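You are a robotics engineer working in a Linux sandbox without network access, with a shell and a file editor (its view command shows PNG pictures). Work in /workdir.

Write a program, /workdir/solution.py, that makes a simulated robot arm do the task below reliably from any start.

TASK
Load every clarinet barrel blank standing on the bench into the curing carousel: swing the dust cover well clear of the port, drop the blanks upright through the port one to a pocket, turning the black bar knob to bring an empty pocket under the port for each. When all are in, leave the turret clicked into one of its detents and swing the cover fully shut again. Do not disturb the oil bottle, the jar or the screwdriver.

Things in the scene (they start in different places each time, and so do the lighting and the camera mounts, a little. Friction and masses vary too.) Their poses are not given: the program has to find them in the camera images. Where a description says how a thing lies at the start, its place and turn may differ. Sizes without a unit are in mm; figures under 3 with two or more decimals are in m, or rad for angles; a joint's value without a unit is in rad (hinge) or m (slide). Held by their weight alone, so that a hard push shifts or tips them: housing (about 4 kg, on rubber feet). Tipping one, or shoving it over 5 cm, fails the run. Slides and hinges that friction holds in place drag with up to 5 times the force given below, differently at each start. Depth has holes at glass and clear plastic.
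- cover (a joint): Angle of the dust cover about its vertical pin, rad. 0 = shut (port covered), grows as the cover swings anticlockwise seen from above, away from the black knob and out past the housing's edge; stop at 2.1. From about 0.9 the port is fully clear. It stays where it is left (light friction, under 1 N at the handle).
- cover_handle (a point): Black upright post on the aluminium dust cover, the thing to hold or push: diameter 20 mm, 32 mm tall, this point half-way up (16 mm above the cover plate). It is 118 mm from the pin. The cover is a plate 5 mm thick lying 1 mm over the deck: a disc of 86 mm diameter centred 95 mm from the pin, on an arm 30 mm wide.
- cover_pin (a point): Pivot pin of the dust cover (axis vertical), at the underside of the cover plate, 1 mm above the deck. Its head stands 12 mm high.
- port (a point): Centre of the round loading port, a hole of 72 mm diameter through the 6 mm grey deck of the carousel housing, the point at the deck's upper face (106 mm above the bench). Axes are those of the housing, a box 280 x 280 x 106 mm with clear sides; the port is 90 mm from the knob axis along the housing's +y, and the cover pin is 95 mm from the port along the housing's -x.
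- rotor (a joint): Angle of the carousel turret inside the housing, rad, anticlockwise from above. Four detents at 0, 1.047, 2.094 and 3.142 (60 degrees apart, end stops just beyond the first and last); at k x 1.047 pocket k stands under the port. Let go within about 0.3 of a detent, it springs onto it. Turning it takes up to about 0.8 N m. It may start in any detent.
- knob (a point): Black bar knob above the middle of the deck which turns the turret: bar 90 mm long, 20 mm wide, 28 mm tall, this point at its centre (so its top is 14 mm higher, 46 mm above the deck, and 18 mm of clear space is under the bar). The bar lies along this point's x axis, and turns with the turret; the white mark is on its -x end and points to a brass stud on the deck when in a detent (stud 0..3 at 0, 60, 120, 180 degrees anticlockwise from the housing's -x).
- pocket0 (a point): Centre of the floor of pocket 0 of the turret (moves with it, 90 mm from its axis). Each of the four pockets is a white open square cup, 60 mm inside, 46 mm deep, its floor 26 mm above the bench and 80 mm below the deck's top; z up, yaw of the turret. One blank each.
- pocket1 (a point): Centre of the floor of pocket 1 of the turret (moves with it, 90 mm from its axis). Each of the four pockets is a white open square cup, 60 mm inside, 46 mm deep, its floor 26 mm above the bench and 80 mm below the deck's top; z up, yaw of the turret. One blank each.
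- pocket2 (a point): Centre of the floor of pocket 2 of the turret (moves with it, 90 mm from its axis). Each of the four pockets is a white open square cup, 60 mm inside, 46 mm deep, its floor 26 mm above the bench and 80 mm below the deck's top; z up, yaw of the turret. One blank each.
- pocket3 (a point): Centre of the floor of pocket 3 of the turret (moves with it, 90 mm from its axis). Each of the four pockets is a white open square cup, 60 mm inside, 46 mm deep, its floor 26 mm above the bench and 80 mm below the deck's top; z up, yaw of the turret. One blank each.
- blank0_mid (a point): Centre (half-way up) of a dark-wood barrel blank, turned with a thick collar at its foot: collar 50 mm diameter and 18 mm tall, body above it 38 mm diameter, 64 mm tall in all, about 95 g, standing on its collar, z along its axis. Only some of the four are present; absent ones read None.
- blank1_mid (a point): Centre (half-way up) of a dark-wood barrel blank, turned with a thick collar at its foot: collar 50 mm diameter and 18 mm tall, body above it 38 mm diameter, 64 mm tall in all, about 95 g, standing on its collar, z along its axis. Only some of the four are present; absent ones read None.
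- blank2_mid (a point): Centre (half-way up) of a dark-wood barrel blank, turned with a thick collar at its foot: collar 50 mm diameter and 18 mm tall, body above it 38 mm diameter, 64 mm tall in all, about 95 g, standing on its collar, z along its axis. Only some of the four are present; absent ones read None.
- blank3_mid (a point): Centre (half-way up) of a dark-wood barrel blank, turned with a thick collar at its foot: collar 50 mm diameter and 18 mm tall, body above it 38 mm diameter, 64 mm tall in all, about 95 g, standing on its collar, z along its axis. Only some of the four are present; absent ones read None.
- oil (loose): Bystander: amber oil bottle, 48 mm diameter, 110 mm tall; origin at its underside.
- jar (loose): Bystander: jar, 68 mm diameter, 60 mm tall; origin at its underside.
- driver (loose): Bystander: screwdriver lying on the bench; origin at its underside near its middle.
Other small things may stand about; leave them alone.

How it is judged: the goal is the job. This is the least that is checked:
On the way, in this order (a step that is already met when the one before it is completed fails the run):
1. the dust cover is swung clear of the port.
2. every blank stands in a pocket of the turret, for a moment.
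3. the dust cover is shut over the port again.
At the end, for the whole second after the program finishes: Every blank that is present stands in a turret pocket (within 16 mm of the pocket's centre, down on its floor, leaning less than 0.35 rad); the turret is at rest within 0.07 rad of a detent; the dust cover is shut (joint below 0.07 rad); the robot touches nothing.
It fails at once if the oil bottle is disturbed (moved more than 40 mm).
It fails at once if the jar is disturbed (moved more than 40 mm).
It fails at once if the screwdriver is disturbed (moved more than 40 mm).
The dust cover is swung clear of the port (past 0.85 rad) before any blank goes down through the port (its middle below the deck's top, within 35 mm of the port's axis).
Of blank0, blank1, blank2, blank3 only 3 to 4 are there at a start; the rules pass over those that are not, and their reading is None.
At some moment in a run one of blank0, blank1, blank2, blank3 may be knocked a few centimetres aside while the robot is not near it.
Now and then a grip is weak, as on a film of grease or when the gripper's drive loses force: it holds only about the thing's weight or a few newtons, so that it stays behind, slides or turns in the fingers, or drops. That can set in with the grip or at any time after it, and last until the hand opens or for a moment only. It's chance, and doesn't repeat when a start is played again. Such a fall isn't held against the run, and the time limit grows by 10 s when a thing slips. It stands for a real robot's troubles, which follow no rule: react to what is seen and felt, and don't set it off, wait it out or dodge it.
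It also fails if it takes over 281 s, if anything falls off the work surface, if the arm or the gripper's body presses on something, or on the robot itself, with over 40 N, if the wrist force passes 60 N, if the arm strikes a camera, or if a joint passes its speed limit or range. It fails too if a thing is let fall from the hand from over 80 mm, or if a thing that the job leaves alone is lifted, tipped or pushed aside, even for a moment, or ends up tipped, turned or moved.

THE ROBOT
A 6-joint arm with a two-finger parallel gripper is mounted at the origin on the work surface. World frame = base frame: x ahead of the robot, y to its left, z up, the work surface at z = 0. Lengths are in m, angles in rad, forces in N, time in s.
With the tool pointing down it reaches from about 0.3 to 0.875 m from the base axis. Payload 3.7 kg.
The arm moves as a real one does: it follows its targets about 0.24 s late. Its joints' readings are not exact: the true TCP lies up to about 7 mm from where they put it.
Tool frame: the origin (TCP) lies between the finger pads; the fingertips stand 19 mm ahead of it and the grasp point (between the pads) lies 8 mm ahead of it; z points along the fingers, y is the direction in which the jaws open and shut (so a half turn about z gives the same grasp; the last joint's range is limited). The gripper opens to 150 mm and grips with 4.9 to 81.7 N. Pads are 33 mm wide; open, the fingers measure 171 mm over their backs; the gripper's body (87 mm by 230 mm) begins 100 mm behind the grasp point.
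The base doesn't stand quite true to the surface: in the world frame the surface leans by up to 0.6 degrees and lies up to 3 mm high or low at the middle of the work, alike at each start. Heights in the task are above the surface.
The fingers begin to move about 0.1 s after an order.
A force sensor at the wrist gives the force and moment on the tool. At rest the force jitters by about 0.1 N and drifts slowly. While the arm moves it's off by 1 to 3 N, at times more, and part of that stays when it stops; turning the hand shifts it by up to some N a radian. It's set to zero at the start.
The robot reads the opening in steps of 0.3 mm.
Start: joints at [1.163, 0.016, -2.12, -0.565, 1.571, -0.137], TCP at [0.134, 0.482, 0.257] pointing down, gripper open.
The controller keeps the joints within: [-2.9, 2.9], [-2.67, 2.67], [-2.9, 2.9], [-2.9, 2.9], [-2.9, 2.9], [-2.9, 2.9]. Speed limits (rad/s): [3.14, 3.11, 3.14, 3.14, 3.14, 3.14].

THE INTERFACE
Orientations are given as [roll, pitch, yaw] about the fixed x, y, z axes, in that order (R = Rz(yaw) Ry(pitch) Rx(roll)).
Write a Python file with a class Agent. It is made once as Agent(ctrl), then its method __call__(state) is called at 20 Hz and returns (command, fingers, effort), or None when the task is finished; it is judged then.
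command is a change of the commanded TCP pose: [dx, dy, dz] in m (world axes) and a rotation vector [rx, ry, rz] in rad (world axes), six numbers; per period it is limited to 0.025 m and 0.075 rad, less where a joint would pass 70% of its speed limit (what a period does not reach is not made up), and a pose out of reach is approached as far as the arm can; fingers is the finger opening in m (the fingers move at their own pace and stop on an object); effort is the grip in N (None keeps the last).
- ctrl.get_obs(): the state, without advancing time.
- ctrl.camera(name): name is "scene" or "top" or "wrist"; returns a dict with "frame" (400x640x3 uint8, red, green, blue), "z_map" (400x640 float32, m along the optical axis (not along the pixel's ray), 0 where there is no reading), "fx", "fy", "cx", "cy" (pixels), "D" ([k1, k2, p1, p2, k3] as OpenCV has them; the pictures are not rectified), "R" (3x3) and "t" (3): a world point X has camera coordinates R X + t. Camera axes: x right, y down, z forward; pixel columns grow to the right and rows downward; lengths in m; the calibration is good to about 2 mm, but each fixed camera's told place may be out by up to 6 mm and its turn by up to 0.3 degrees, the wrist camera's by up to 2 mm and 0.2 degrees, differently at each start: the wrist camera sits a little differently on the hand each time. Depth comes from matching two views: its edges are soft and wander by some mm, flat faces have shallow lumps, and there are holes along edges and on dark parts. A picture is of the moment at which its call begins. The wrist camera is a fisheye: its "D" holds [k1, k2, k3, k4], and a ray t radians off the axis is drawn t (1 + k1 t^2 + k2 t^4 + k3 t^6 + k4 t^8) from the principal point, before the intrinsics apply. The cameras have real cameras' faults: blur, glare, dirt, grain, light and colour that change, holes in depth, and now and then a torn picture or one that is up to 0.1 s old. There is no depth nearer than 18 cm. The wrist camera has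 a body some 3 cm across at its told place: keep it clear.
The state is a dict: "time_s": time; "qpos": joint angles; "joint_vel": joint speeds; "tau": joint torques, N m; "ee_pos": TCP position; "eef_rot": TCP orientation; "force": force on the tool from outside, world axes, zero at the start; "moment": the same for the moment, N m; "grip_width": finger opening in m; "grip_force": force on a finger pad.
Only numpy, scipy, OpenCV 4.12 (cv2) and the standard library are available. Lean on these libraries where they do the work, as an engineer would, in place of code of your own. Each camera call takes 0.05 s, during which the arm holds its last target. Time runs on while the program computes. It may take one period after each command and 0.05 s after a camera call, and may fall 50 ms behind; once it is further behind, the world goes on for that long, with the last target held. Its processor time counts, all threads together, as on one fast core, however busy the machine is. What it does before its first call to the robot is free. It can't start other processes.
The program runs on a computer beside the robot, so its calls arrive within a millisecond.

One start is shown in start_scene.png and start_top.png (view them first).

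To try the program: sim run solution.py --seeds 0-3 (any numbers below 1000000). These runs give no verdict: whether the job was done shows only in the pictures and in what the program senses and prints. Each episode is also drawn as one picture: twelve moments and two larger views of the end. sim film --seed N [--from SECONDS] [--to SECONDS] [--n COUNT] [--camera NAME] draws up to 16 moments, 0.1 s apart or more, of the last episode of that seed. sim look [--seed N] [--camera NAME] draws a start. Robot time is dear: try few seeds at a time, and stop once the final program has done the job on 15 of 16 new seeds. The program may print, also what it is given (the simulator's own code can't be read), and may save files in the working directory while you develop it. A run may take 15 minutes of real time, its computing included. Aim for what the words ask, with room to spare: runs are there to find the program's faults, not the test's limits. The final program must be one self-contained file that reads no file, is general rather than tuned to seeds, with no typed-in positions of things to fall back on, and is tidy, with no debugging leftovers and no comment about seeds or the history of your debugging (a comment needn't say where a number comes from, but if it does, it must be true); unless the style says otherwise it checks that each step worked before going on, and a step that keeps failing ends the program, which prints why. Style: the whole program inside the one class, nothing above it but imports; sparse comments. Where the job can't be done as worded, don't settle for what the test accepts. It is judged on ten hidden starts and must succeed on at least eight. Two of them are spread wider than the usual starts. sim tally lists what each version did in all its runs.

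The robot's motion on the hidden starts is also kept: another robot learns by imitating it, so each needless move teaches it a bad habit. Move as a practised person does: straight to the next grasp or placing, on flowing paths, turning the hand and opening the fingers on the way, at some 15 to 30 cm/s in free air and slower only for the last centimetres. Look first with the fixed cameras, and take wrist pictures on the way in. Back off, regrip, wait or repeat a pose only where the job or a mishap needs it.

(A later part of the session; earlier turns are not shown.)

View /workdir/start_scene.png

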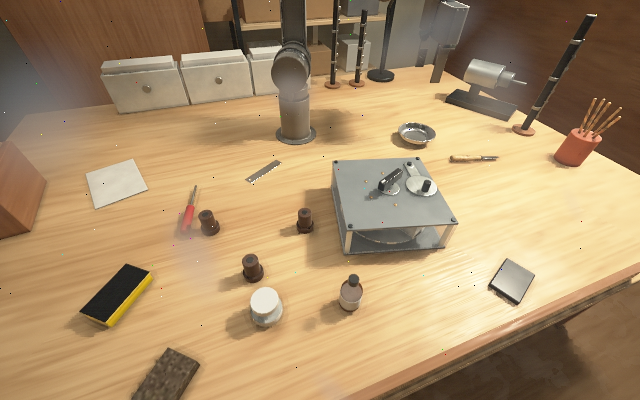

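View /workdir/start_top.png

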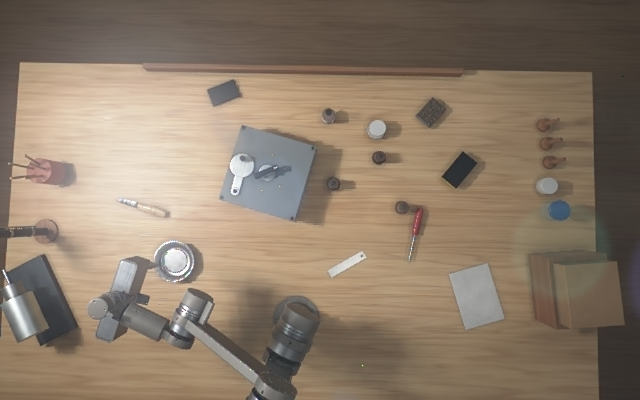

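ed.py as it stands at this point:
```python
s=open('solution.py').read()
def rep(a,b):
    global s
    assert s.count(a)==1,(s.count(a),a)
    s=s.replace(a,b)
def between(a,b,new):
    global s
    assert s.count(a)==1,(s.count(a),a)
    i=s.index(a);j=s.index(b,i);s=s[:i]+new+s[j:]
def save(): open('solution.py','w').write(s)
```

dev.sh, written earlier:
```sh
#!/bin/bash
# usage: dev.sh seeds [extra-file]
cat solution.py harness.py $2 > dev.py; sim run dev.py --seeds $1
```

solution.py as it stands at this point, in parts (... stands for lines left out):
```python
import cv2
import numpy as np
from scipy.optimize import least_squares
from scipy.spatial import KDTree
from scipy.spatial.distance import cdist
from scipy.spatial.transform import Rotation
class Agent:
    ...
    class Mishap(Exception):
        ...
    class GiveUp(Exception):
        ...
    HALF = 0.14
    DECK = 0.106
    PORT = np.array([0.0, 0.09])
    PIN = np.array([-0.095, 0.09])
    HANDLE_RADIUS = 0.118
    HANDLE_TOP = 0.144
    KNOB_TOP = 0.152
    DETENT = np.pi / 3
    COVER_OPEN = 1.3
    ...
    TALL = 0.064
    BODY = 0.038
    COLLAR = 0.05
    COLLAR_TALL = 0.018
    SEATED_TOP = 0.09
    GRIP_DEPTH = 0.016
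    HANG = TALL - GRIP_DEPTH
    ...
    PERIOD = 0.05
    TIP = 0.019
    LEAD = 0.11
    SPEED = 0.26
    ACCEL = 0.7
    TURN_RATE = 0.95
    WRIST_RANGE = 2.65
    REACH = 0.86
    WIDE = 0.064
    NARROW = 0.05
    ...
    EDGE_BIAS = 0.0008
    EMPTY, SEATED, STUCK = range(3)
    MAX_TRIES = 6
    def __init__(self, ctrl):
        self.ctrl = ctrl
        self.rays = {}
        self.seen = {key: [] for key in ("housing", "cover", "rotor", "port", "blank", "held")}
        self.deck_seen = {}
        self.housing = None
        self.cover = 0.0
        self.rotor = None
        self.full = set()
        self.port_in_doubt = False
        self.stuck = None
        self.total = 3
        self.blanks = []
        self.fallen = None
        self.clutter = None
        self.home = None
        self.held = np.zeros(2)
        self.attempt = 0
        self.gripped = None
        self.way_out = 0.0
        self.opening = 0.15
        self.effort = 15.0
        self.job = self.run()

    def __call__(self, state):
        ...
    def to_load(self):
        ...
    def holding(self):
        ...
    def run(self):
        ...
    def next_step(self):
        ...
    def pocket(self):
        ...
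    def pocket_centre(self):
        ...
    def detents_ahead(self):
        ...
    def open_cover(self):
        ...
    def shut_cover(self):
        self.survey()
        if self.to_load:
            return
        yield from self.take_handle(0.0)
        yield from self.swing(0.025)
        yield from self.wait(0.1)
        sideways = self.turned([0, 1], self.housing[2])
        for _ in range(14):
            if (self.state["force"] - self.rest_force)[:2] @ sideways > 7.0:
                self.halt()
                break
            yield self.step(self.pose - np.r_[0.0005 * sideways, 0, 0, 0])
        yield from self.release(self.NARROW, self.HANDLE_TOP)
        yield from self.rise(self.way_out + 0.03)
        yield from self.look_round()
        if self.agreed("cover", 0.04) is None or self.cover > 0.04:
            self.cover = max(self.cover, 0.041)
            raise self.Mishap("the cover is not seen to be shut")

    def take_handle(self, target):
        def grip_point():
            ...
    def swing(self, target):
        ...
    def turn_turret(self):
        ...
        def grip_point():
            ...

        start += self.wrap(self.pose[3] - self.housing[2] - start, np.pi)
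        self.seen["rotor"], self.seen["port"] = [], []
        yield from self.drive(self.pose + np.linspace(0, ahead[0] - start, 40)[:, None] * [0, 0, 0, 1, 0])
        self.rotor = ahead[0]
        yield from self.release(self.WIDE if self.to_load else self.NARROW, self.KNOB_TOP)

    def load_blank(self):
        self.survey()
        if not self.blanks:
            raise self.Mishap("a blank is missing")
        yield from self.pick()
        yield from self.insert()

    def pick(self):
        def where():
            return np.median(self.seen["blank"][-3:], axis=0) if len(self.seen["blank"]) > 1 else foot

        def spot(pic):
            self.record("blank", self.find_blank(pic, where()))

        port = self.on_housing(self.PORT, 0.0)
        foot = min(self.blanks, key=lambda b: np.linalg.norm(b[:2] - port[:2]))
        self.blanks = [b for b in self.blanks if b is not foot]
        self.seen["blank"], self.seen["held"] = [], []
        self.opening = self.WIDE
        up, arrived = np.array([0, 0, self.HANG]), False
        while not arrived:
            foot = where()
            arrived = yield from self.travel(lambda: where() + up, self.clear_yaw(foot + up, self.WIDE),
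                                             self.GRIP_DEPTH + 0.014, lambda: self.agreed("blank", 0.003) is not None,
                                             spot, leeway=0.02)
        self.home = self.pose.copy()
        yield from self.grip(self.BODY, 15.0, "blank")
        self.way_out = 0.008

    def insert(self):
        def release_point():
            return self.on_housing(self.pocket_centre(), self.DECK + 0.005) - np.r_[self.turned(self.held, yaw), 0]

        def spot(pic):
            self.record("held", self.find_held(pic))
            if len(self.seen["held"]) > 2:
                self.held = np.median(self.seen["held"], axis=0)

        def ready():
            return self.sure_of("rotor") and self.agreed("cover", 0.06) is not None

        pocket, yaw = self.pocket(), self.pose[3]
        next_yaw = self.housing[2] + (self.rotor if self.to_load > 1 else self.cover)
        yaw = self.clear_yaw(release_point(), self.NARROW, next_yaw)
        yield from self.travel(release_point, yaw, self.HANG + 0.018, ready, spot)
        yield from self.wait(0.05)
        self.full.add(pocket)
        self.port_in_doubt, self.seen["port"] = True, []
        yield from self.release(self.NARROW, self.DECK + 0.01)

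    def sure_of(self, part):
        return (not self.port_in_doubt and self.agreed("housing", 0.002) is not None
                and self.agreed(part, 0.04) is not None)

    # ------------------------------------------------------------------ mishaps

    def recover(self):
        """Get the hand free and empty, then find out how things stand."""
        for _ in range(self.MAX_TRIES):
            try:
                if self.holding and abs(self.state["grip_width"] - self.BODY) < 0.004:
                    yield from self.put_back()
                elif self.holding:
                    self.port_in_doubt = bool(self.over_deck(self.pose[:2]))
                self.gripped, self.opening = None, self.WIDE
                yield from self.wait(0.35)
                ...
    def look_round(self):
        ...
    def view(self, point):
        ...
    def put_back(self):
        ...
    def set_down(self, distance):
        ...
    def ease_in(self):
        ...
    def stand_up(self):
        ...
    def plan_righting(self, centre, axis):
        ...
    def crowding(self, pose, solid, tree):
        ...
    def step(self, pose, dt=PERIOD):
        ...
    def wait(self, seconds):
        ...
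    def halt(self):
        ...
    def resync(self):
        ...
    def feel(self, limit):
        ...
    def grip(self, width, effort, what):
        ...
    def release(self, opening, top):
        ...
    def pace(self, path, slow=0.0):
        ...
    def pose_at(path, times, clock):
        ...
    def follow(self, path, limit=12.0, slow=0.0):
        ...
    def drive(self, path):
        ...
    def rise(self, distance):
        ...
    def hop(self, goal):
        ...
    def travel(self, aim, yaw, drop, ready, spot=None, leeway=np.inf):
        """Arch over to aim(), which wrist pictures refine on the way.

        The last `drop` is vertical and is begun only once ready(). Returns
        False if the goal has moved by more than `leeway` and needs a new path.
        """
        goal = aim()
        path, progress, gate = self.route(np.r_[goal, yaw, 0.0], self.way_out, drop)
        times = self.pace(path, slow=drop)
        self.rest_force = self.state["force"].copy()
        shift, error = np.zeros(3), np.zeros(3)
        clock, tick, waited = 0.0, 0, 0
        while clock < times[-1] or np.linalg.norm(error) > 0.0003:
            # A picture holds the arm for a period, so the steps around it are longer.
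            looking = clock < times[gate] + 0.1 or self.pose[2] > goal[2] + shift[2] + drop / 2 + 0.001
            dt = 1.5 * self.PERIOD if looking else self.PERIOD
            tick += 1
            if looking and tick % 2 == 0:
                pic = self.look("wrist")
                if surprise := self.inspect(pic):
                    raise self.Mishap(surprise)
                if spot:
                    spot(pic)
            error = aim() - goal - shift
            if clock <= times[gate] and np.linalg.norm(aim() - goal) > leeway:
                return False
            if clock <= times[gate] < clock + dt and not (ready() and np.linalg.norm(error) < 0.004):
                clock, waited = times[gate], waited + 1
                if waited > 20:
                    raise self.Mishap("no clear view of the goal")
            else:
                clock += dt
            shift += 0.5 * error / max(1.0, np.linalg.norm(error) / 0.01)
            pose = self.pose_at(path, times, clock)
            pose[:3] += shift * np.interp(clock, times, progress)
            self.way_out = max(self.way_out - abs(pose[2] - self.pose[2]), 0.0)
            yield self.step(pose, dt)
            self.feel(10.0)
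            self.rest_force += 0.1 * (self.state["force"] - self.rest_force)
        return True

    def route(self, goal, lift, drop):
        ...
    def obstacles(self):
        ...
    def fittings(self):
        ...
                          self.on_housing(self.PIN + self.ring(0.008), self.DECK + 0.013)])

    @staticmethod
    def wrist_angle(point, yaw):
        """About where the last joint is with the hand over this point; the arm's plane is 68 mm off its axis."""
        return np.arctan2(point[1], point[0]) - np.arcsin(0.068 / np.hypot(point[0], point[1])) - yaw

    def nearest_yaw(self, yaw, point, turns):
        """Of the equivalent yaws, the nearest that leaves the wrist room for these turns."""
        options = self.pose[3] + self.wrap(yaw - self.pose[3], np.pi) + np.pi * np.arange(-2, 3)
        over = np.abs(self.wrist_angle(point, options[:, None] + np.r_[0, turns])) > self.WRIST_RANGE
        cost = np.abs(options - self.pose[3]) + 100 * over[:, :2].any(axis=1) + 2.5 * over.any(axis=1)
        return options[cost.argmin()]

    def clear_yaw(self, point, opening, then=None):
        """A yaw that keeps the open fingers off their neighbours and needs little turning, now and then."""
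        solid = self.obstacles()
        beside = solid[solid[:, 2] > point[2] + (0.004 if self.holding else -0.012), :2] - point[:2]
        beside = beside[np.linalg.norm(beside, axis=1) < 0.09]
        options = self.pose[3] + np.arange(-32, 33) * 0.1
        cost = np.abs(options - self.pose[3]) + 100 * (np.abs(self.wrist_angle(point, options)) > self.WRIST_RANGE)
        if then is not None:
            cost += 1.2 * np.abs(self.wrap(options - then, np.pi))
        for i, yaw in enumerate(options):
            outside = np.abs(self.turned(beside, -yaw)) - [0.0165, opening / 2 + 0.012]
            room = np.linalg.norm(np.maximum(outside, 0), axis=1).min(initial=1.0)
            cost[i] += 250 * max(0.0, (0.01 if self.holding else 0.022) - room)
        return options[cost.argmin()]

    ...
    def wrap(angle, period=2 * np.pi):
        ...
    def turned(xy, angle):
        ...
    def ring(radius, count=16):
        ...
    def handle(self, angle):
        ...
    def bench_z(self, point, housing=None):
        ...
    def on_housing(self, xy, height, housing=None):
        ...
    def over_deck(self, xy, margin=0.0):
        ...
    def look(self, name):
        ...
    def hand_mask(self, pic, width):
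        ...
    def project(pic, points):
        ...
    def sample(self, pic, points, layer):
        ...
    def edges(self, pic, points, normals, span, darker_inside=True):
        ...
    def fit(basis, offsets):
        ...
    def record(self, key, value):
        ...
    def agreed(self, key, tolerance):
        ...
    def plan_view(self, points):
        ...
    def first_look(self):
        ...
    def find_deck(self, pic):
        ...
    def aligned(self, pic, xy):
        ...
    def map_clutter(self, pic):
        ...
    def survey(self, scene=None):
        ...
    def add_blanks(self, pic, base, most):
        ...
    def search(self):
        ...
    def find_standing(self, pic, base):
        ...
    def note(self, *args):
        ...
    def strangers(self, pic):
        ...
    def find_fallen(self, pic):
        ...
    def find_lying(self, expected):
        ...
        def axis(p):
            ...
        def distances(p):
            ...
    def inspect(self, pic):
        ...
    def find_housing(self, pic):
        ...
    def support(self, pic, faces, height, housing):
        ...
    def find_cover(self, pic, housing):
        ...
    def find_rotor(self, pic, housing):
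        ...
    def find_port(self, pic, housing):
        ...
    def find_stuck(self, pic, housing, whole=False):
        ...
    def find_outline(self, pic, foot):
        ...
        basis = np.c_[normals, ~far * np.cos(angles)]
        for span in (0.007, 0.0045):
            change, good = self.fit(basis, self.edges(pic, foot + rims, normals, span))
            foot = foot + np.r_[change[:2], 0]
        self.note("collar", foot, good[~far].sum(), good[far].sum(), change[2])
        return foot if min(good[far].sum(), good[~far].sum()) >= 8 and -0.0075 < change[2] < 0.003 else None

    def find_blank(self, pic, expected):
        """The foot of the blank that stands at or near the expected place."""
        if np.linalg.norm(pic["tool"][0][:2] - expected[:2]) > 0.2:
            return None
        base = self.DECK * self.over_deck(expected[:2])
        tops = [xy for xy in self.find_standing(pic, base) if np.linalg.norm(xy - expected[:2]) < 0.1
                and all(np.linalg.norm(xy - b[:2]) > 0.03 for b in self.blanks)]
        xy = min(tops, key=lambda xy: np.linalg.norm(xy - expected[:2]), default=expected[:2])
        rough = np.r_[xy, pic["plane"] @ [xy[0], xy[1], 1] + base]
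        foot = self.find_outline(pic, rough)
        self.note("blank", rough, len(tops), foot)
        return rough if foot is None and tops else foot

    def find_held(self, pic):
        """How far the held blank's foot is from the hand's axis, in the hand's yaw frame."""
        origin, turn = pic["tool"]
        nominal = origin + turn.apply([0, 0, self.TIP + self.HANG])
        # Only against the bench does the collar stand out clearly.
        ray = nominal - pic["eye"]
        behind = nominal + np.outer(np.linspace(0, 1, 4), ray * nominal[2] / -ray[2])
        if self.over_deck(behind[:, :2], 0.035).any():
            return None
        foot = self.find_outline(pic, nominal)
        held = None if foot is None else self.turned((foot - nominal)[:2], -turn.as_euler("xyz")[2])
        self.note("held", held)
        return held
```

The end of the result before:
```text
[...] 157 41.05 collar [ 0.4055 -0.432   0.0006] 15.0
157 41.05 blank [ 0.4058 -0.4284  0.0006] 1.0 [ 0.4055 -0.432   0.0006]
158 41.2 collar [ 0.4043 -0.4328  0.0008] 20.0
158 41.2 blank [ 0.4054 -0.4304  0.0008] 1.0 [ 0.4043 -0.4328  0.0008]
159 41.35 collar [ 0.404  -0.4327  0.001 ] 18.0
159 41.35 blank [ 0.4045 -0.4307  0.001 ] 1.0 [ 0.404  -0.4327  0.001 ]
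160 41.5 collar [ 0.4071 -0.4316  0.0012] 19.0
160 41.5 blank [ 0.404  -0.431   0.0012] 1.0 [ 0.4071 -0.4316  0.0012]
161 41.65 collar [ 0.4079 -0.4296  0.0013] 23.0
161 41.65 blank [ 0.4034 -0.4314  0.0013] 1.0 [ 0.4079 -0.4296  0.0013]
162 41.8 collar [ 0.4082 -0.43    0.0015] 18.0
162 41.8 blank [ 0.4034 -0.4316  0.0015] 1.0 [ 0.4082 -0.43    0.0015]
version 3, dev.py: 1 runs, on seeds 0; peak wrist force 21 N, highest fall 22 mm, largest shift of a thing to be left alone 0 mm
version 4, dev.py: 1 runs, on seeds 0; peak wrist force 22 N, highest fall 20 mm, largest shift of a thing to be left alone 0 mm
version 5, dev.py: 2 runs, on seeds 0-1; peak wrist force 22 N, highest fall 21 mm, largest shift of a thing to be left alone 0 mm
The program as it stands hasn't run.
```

```bash
cd /workdir; python3 - <<'E'
from ed import *
rep('"port", "blank", "held")}','"port", "top", "blank", "held")}')
between("    def load_blank(self):","    def sure_of(",'''    def load_blank(self):
        self.survey()
        if not self.blanks:
            raise self.Mishap("a blank is missing")
        if self.to_load > 1:
            turns = np.subtract(self.detents_ahead()[1:], self.rotor)
            then = self.grip_yaws(self.housing[2] + self.rotor, self.housing[:2], turns)
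        else:
            then = self.grip_yaws(self.housing[2] + self.cover, self.on_housing(self.PORT, 0.0), [-self.cover])
        yield from self.pick(then)
        yield from self.insert(then)

    def pick(self, then):
        def where():
            sightings = next((self.seen[key] for key in ("blank", "top") if len(self.seen[key]) > 1), [foot])
            return np.median(sightings[-3:], axis=0)

        def spot(pic):
            top, outline = self.find_blank(pic, where())
            self.record("top", top)
            self.record("blank", outline)

        def ready():
            by_depth = len(self.seen["top"]) > 6 and self.agreed("top", 0.004) is not None
            return by_depth or self.agreed("blank", 0.004) is not None

        port = self.on_housing(self.PORT, 0.0)
        foot = min(self.blanks, key=lambda b: np.linalg.norm(b[:2] - port[:2]))
        self.blanks = [b for b in self.blanks if b is not foot]
        self.seen.update(top=[], blank=[], held=[])
        self.opening = self.WIDE
        up, arrived = np.array([0, 0, self.HANG]), False
        while not arrived:
            foot = where()
            yaw = self.clear_yaw(foot + up, self.WIDE, then)
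            arrived = yield from self.travel(lambda: where() + up, yaw, self.GRIP_DEPTH + 0.014, ready, spot, 0.02)
        self.home = self.pose.copy()
        yield from self.grip(self.BODY, 15.0, "blank")
        self.way_out = self.GRIP_DEPTH + 0.004

    def insert(self, then):
        def release_point():
            return self.on_housing(self.pocket_centre(), self.DECK + 0.005) - np.r_[self.turned(self.held, yaw), 0]

        def spot(pic):
            self.record("held", self.find_held(pic))
            if len(self.seen["held"]) > 2:
                self.held = np.median(self.seen["held"], axis=0)

        def ready():
            return self.sure_of("rotor") and self.agreed("cover", 0.06) is not None

        pocket, yaw = self.pocket(), self.pose[3]
        yaw = self.clear_yaw(release_point(), self.NARROW, then)
        yield from self.travel(release_point, yaw, self.HANG + 0.018, ready, spot)
        yield from self.wait(0.05)
        self.full.add(pocket)
        self.port_in_doubt, self.seen["port"] = True, []
        yield from self.release(self.NARROW, self.DECK + 0.01)

''')
between("    def nearest_yaw(","        for i, yaw in enumerate(options)",'''    def grip_yaws(self, yaw, point, turns):
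        """The yaws that give the same grip, and a cost for each that leaves the wrist no room for the turns."""
        options = self.pose[3] + self.wrap(yaw - self.pose[3], np.pi) + np.pi * np.arange(-2, 3)
        over = np.abs(self.wrist_angle(point, options[:, None] + np.r_[0, turns])) > self.WRIST_RANGE
        return options, 100 * over[:, :2].any(axis=1) + 2.0 * over.any(axis=1)

    def nearest_yaw(self, yaw, point, turns):
        options, cost = self.grip_yaws(yaw, point, turns)
        return options[(cost + np.abs(options - self.pose[3])).argmin()]

    def clear_yaw(self, point, opening, then=None):
        """A yaw that keeps the open fingers off their neighbours and lies on the way to the next grip."""
        solid = self.obstacles()
        beside = solid[solid[:, 2] > point[2] + (0.004 if self.holding else -0.012), :2] - point[:2]
        beside = beside[np.linalg.norm(beside, axis=1) < 0.09]
        options = self.pose[3] + np.arange(-48, 49) * 0.08
        turn = np.abs(options - self.pose[3])
        cost = turn + 0.1 * turn ** 2 + 100 * (np.abs(self.wrist_angle(point, options)) > self.WRIST_RANGE)
        if then is not None:
            later = np.abs(options[:, None] - then[0])
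            cost += ((1 + self.holding) * (later + then[1]) + 0.1 * later ** 2).min(axis=1)
''')
between("    def find_blank(","    def find_held(",'''    def find_blank(self, pic, expected):
        """The foot of the blank at or near the expected place: roughly by depth, and by its outline."""
        if np.linalg.norm(pic["tool"][0][:2] - expected[:2]) > 0.2:
            return None, None
        base = self.DECK * self.over_deck(expected[:2])
        tops = [xy for xy in self.find_standing(pic, base) if np.linalg.norm(xy - expected[:2]) < 0.1
                and all(np.linalg.norm(xy - b[:2]) > 0.03 for b in self.blanks)]
        xy = min(tops, key=lambda xy: np.linalg.norm(xy - expected[:2]), default=expected[:2])
        rough = np.r_[xy, pic["plane"] @ [xy[0], xy[1], 1] + base]
        foot = self.find_outline(pic, rough)
        self.note("blank", rough, len(tops), foot)
        return rough if tops else None, foot

''')
rep("looking = clock < times[gate] + 0.1 or self.pose[2] > goal[2] + shift[2] + drop / 2 + 0.001",
    "looking = clock <= times[gate] or self.pose[2] > goal[2] + shift[2] + drop / 3 + 0.001")
rep("self.swing(0.025)","self.swing(0.018)")
rep("for _ in range(14):","for _ in range(20):")
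rep("8e-6 *","1e-5 *")
save()
E
cat > inj1.py <<'E'

H=Agent
class Agent(H):
    # drops the first two blanks in flight (bench, then deck edge/knob)
    n=0; wait_open=0
    def __call__(s,st):
        r=super().__call__(st)
        if r is None: return r
        if s.holding and abs(s.pose[4])<.05 and not s.wait_open:
            d=np.linalg.norm(st['ee_pos'][:2]-s.housing[:2])
            if (s.n==0 and d<.035+.03 ) or (s.n==1 and len(s.full)==1 and d<.27 and st['ee_pos'][2]>.15) or (s.n==2 and len(s.full)==2 and d<.175):
                s.n+=1; s.wait_open=4; print('inject',st['time_s'],st['ee_pos'])
        if s.wait_open:
            s.wait_open-=1; return r[0],.046,r[2]
        return r
E
./dev.sh 2 inj1.py
```

```text
seed 2: ran (66.76 s, 0.46 s of it while the program computed)
  peaks (forces smoothed over 0.04 s; joint_speed as a share of its limit): {'wrist_N': 24.87, 'joint_speed': 0.46}
  printed:
    12.4 s, load_blank: the grip slipped
    inject 16.6 [0.52205117 0.03991033 0.24736208]
    16.9 s, load_blank: the grip slipped
    inject 26.35 [ 0.484609   -0.15719413  0.18606574]
    26.6 s, load_blank: the grip slipped
    inject 41.6 [ 0.47118566 -0.04685526  0.23474712]
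    41.8 s, load_blank: the grip slipped
    Done: 4 blanks loaded, turret in a detent, cover shut.
    /workdir/logs/r_223146_556_90.pkl open@0.0 turn@5.3 load@9.4 load@13.7 turn@19.1 load@22.4 load@27.6 turn@33.3 load@36.8 load@44.4 turn@48.6 load@52.0 shut@59.3 end@64.8
seed 2 drawn, picture: /workdir/pics/film_18_2.png
1 run
```

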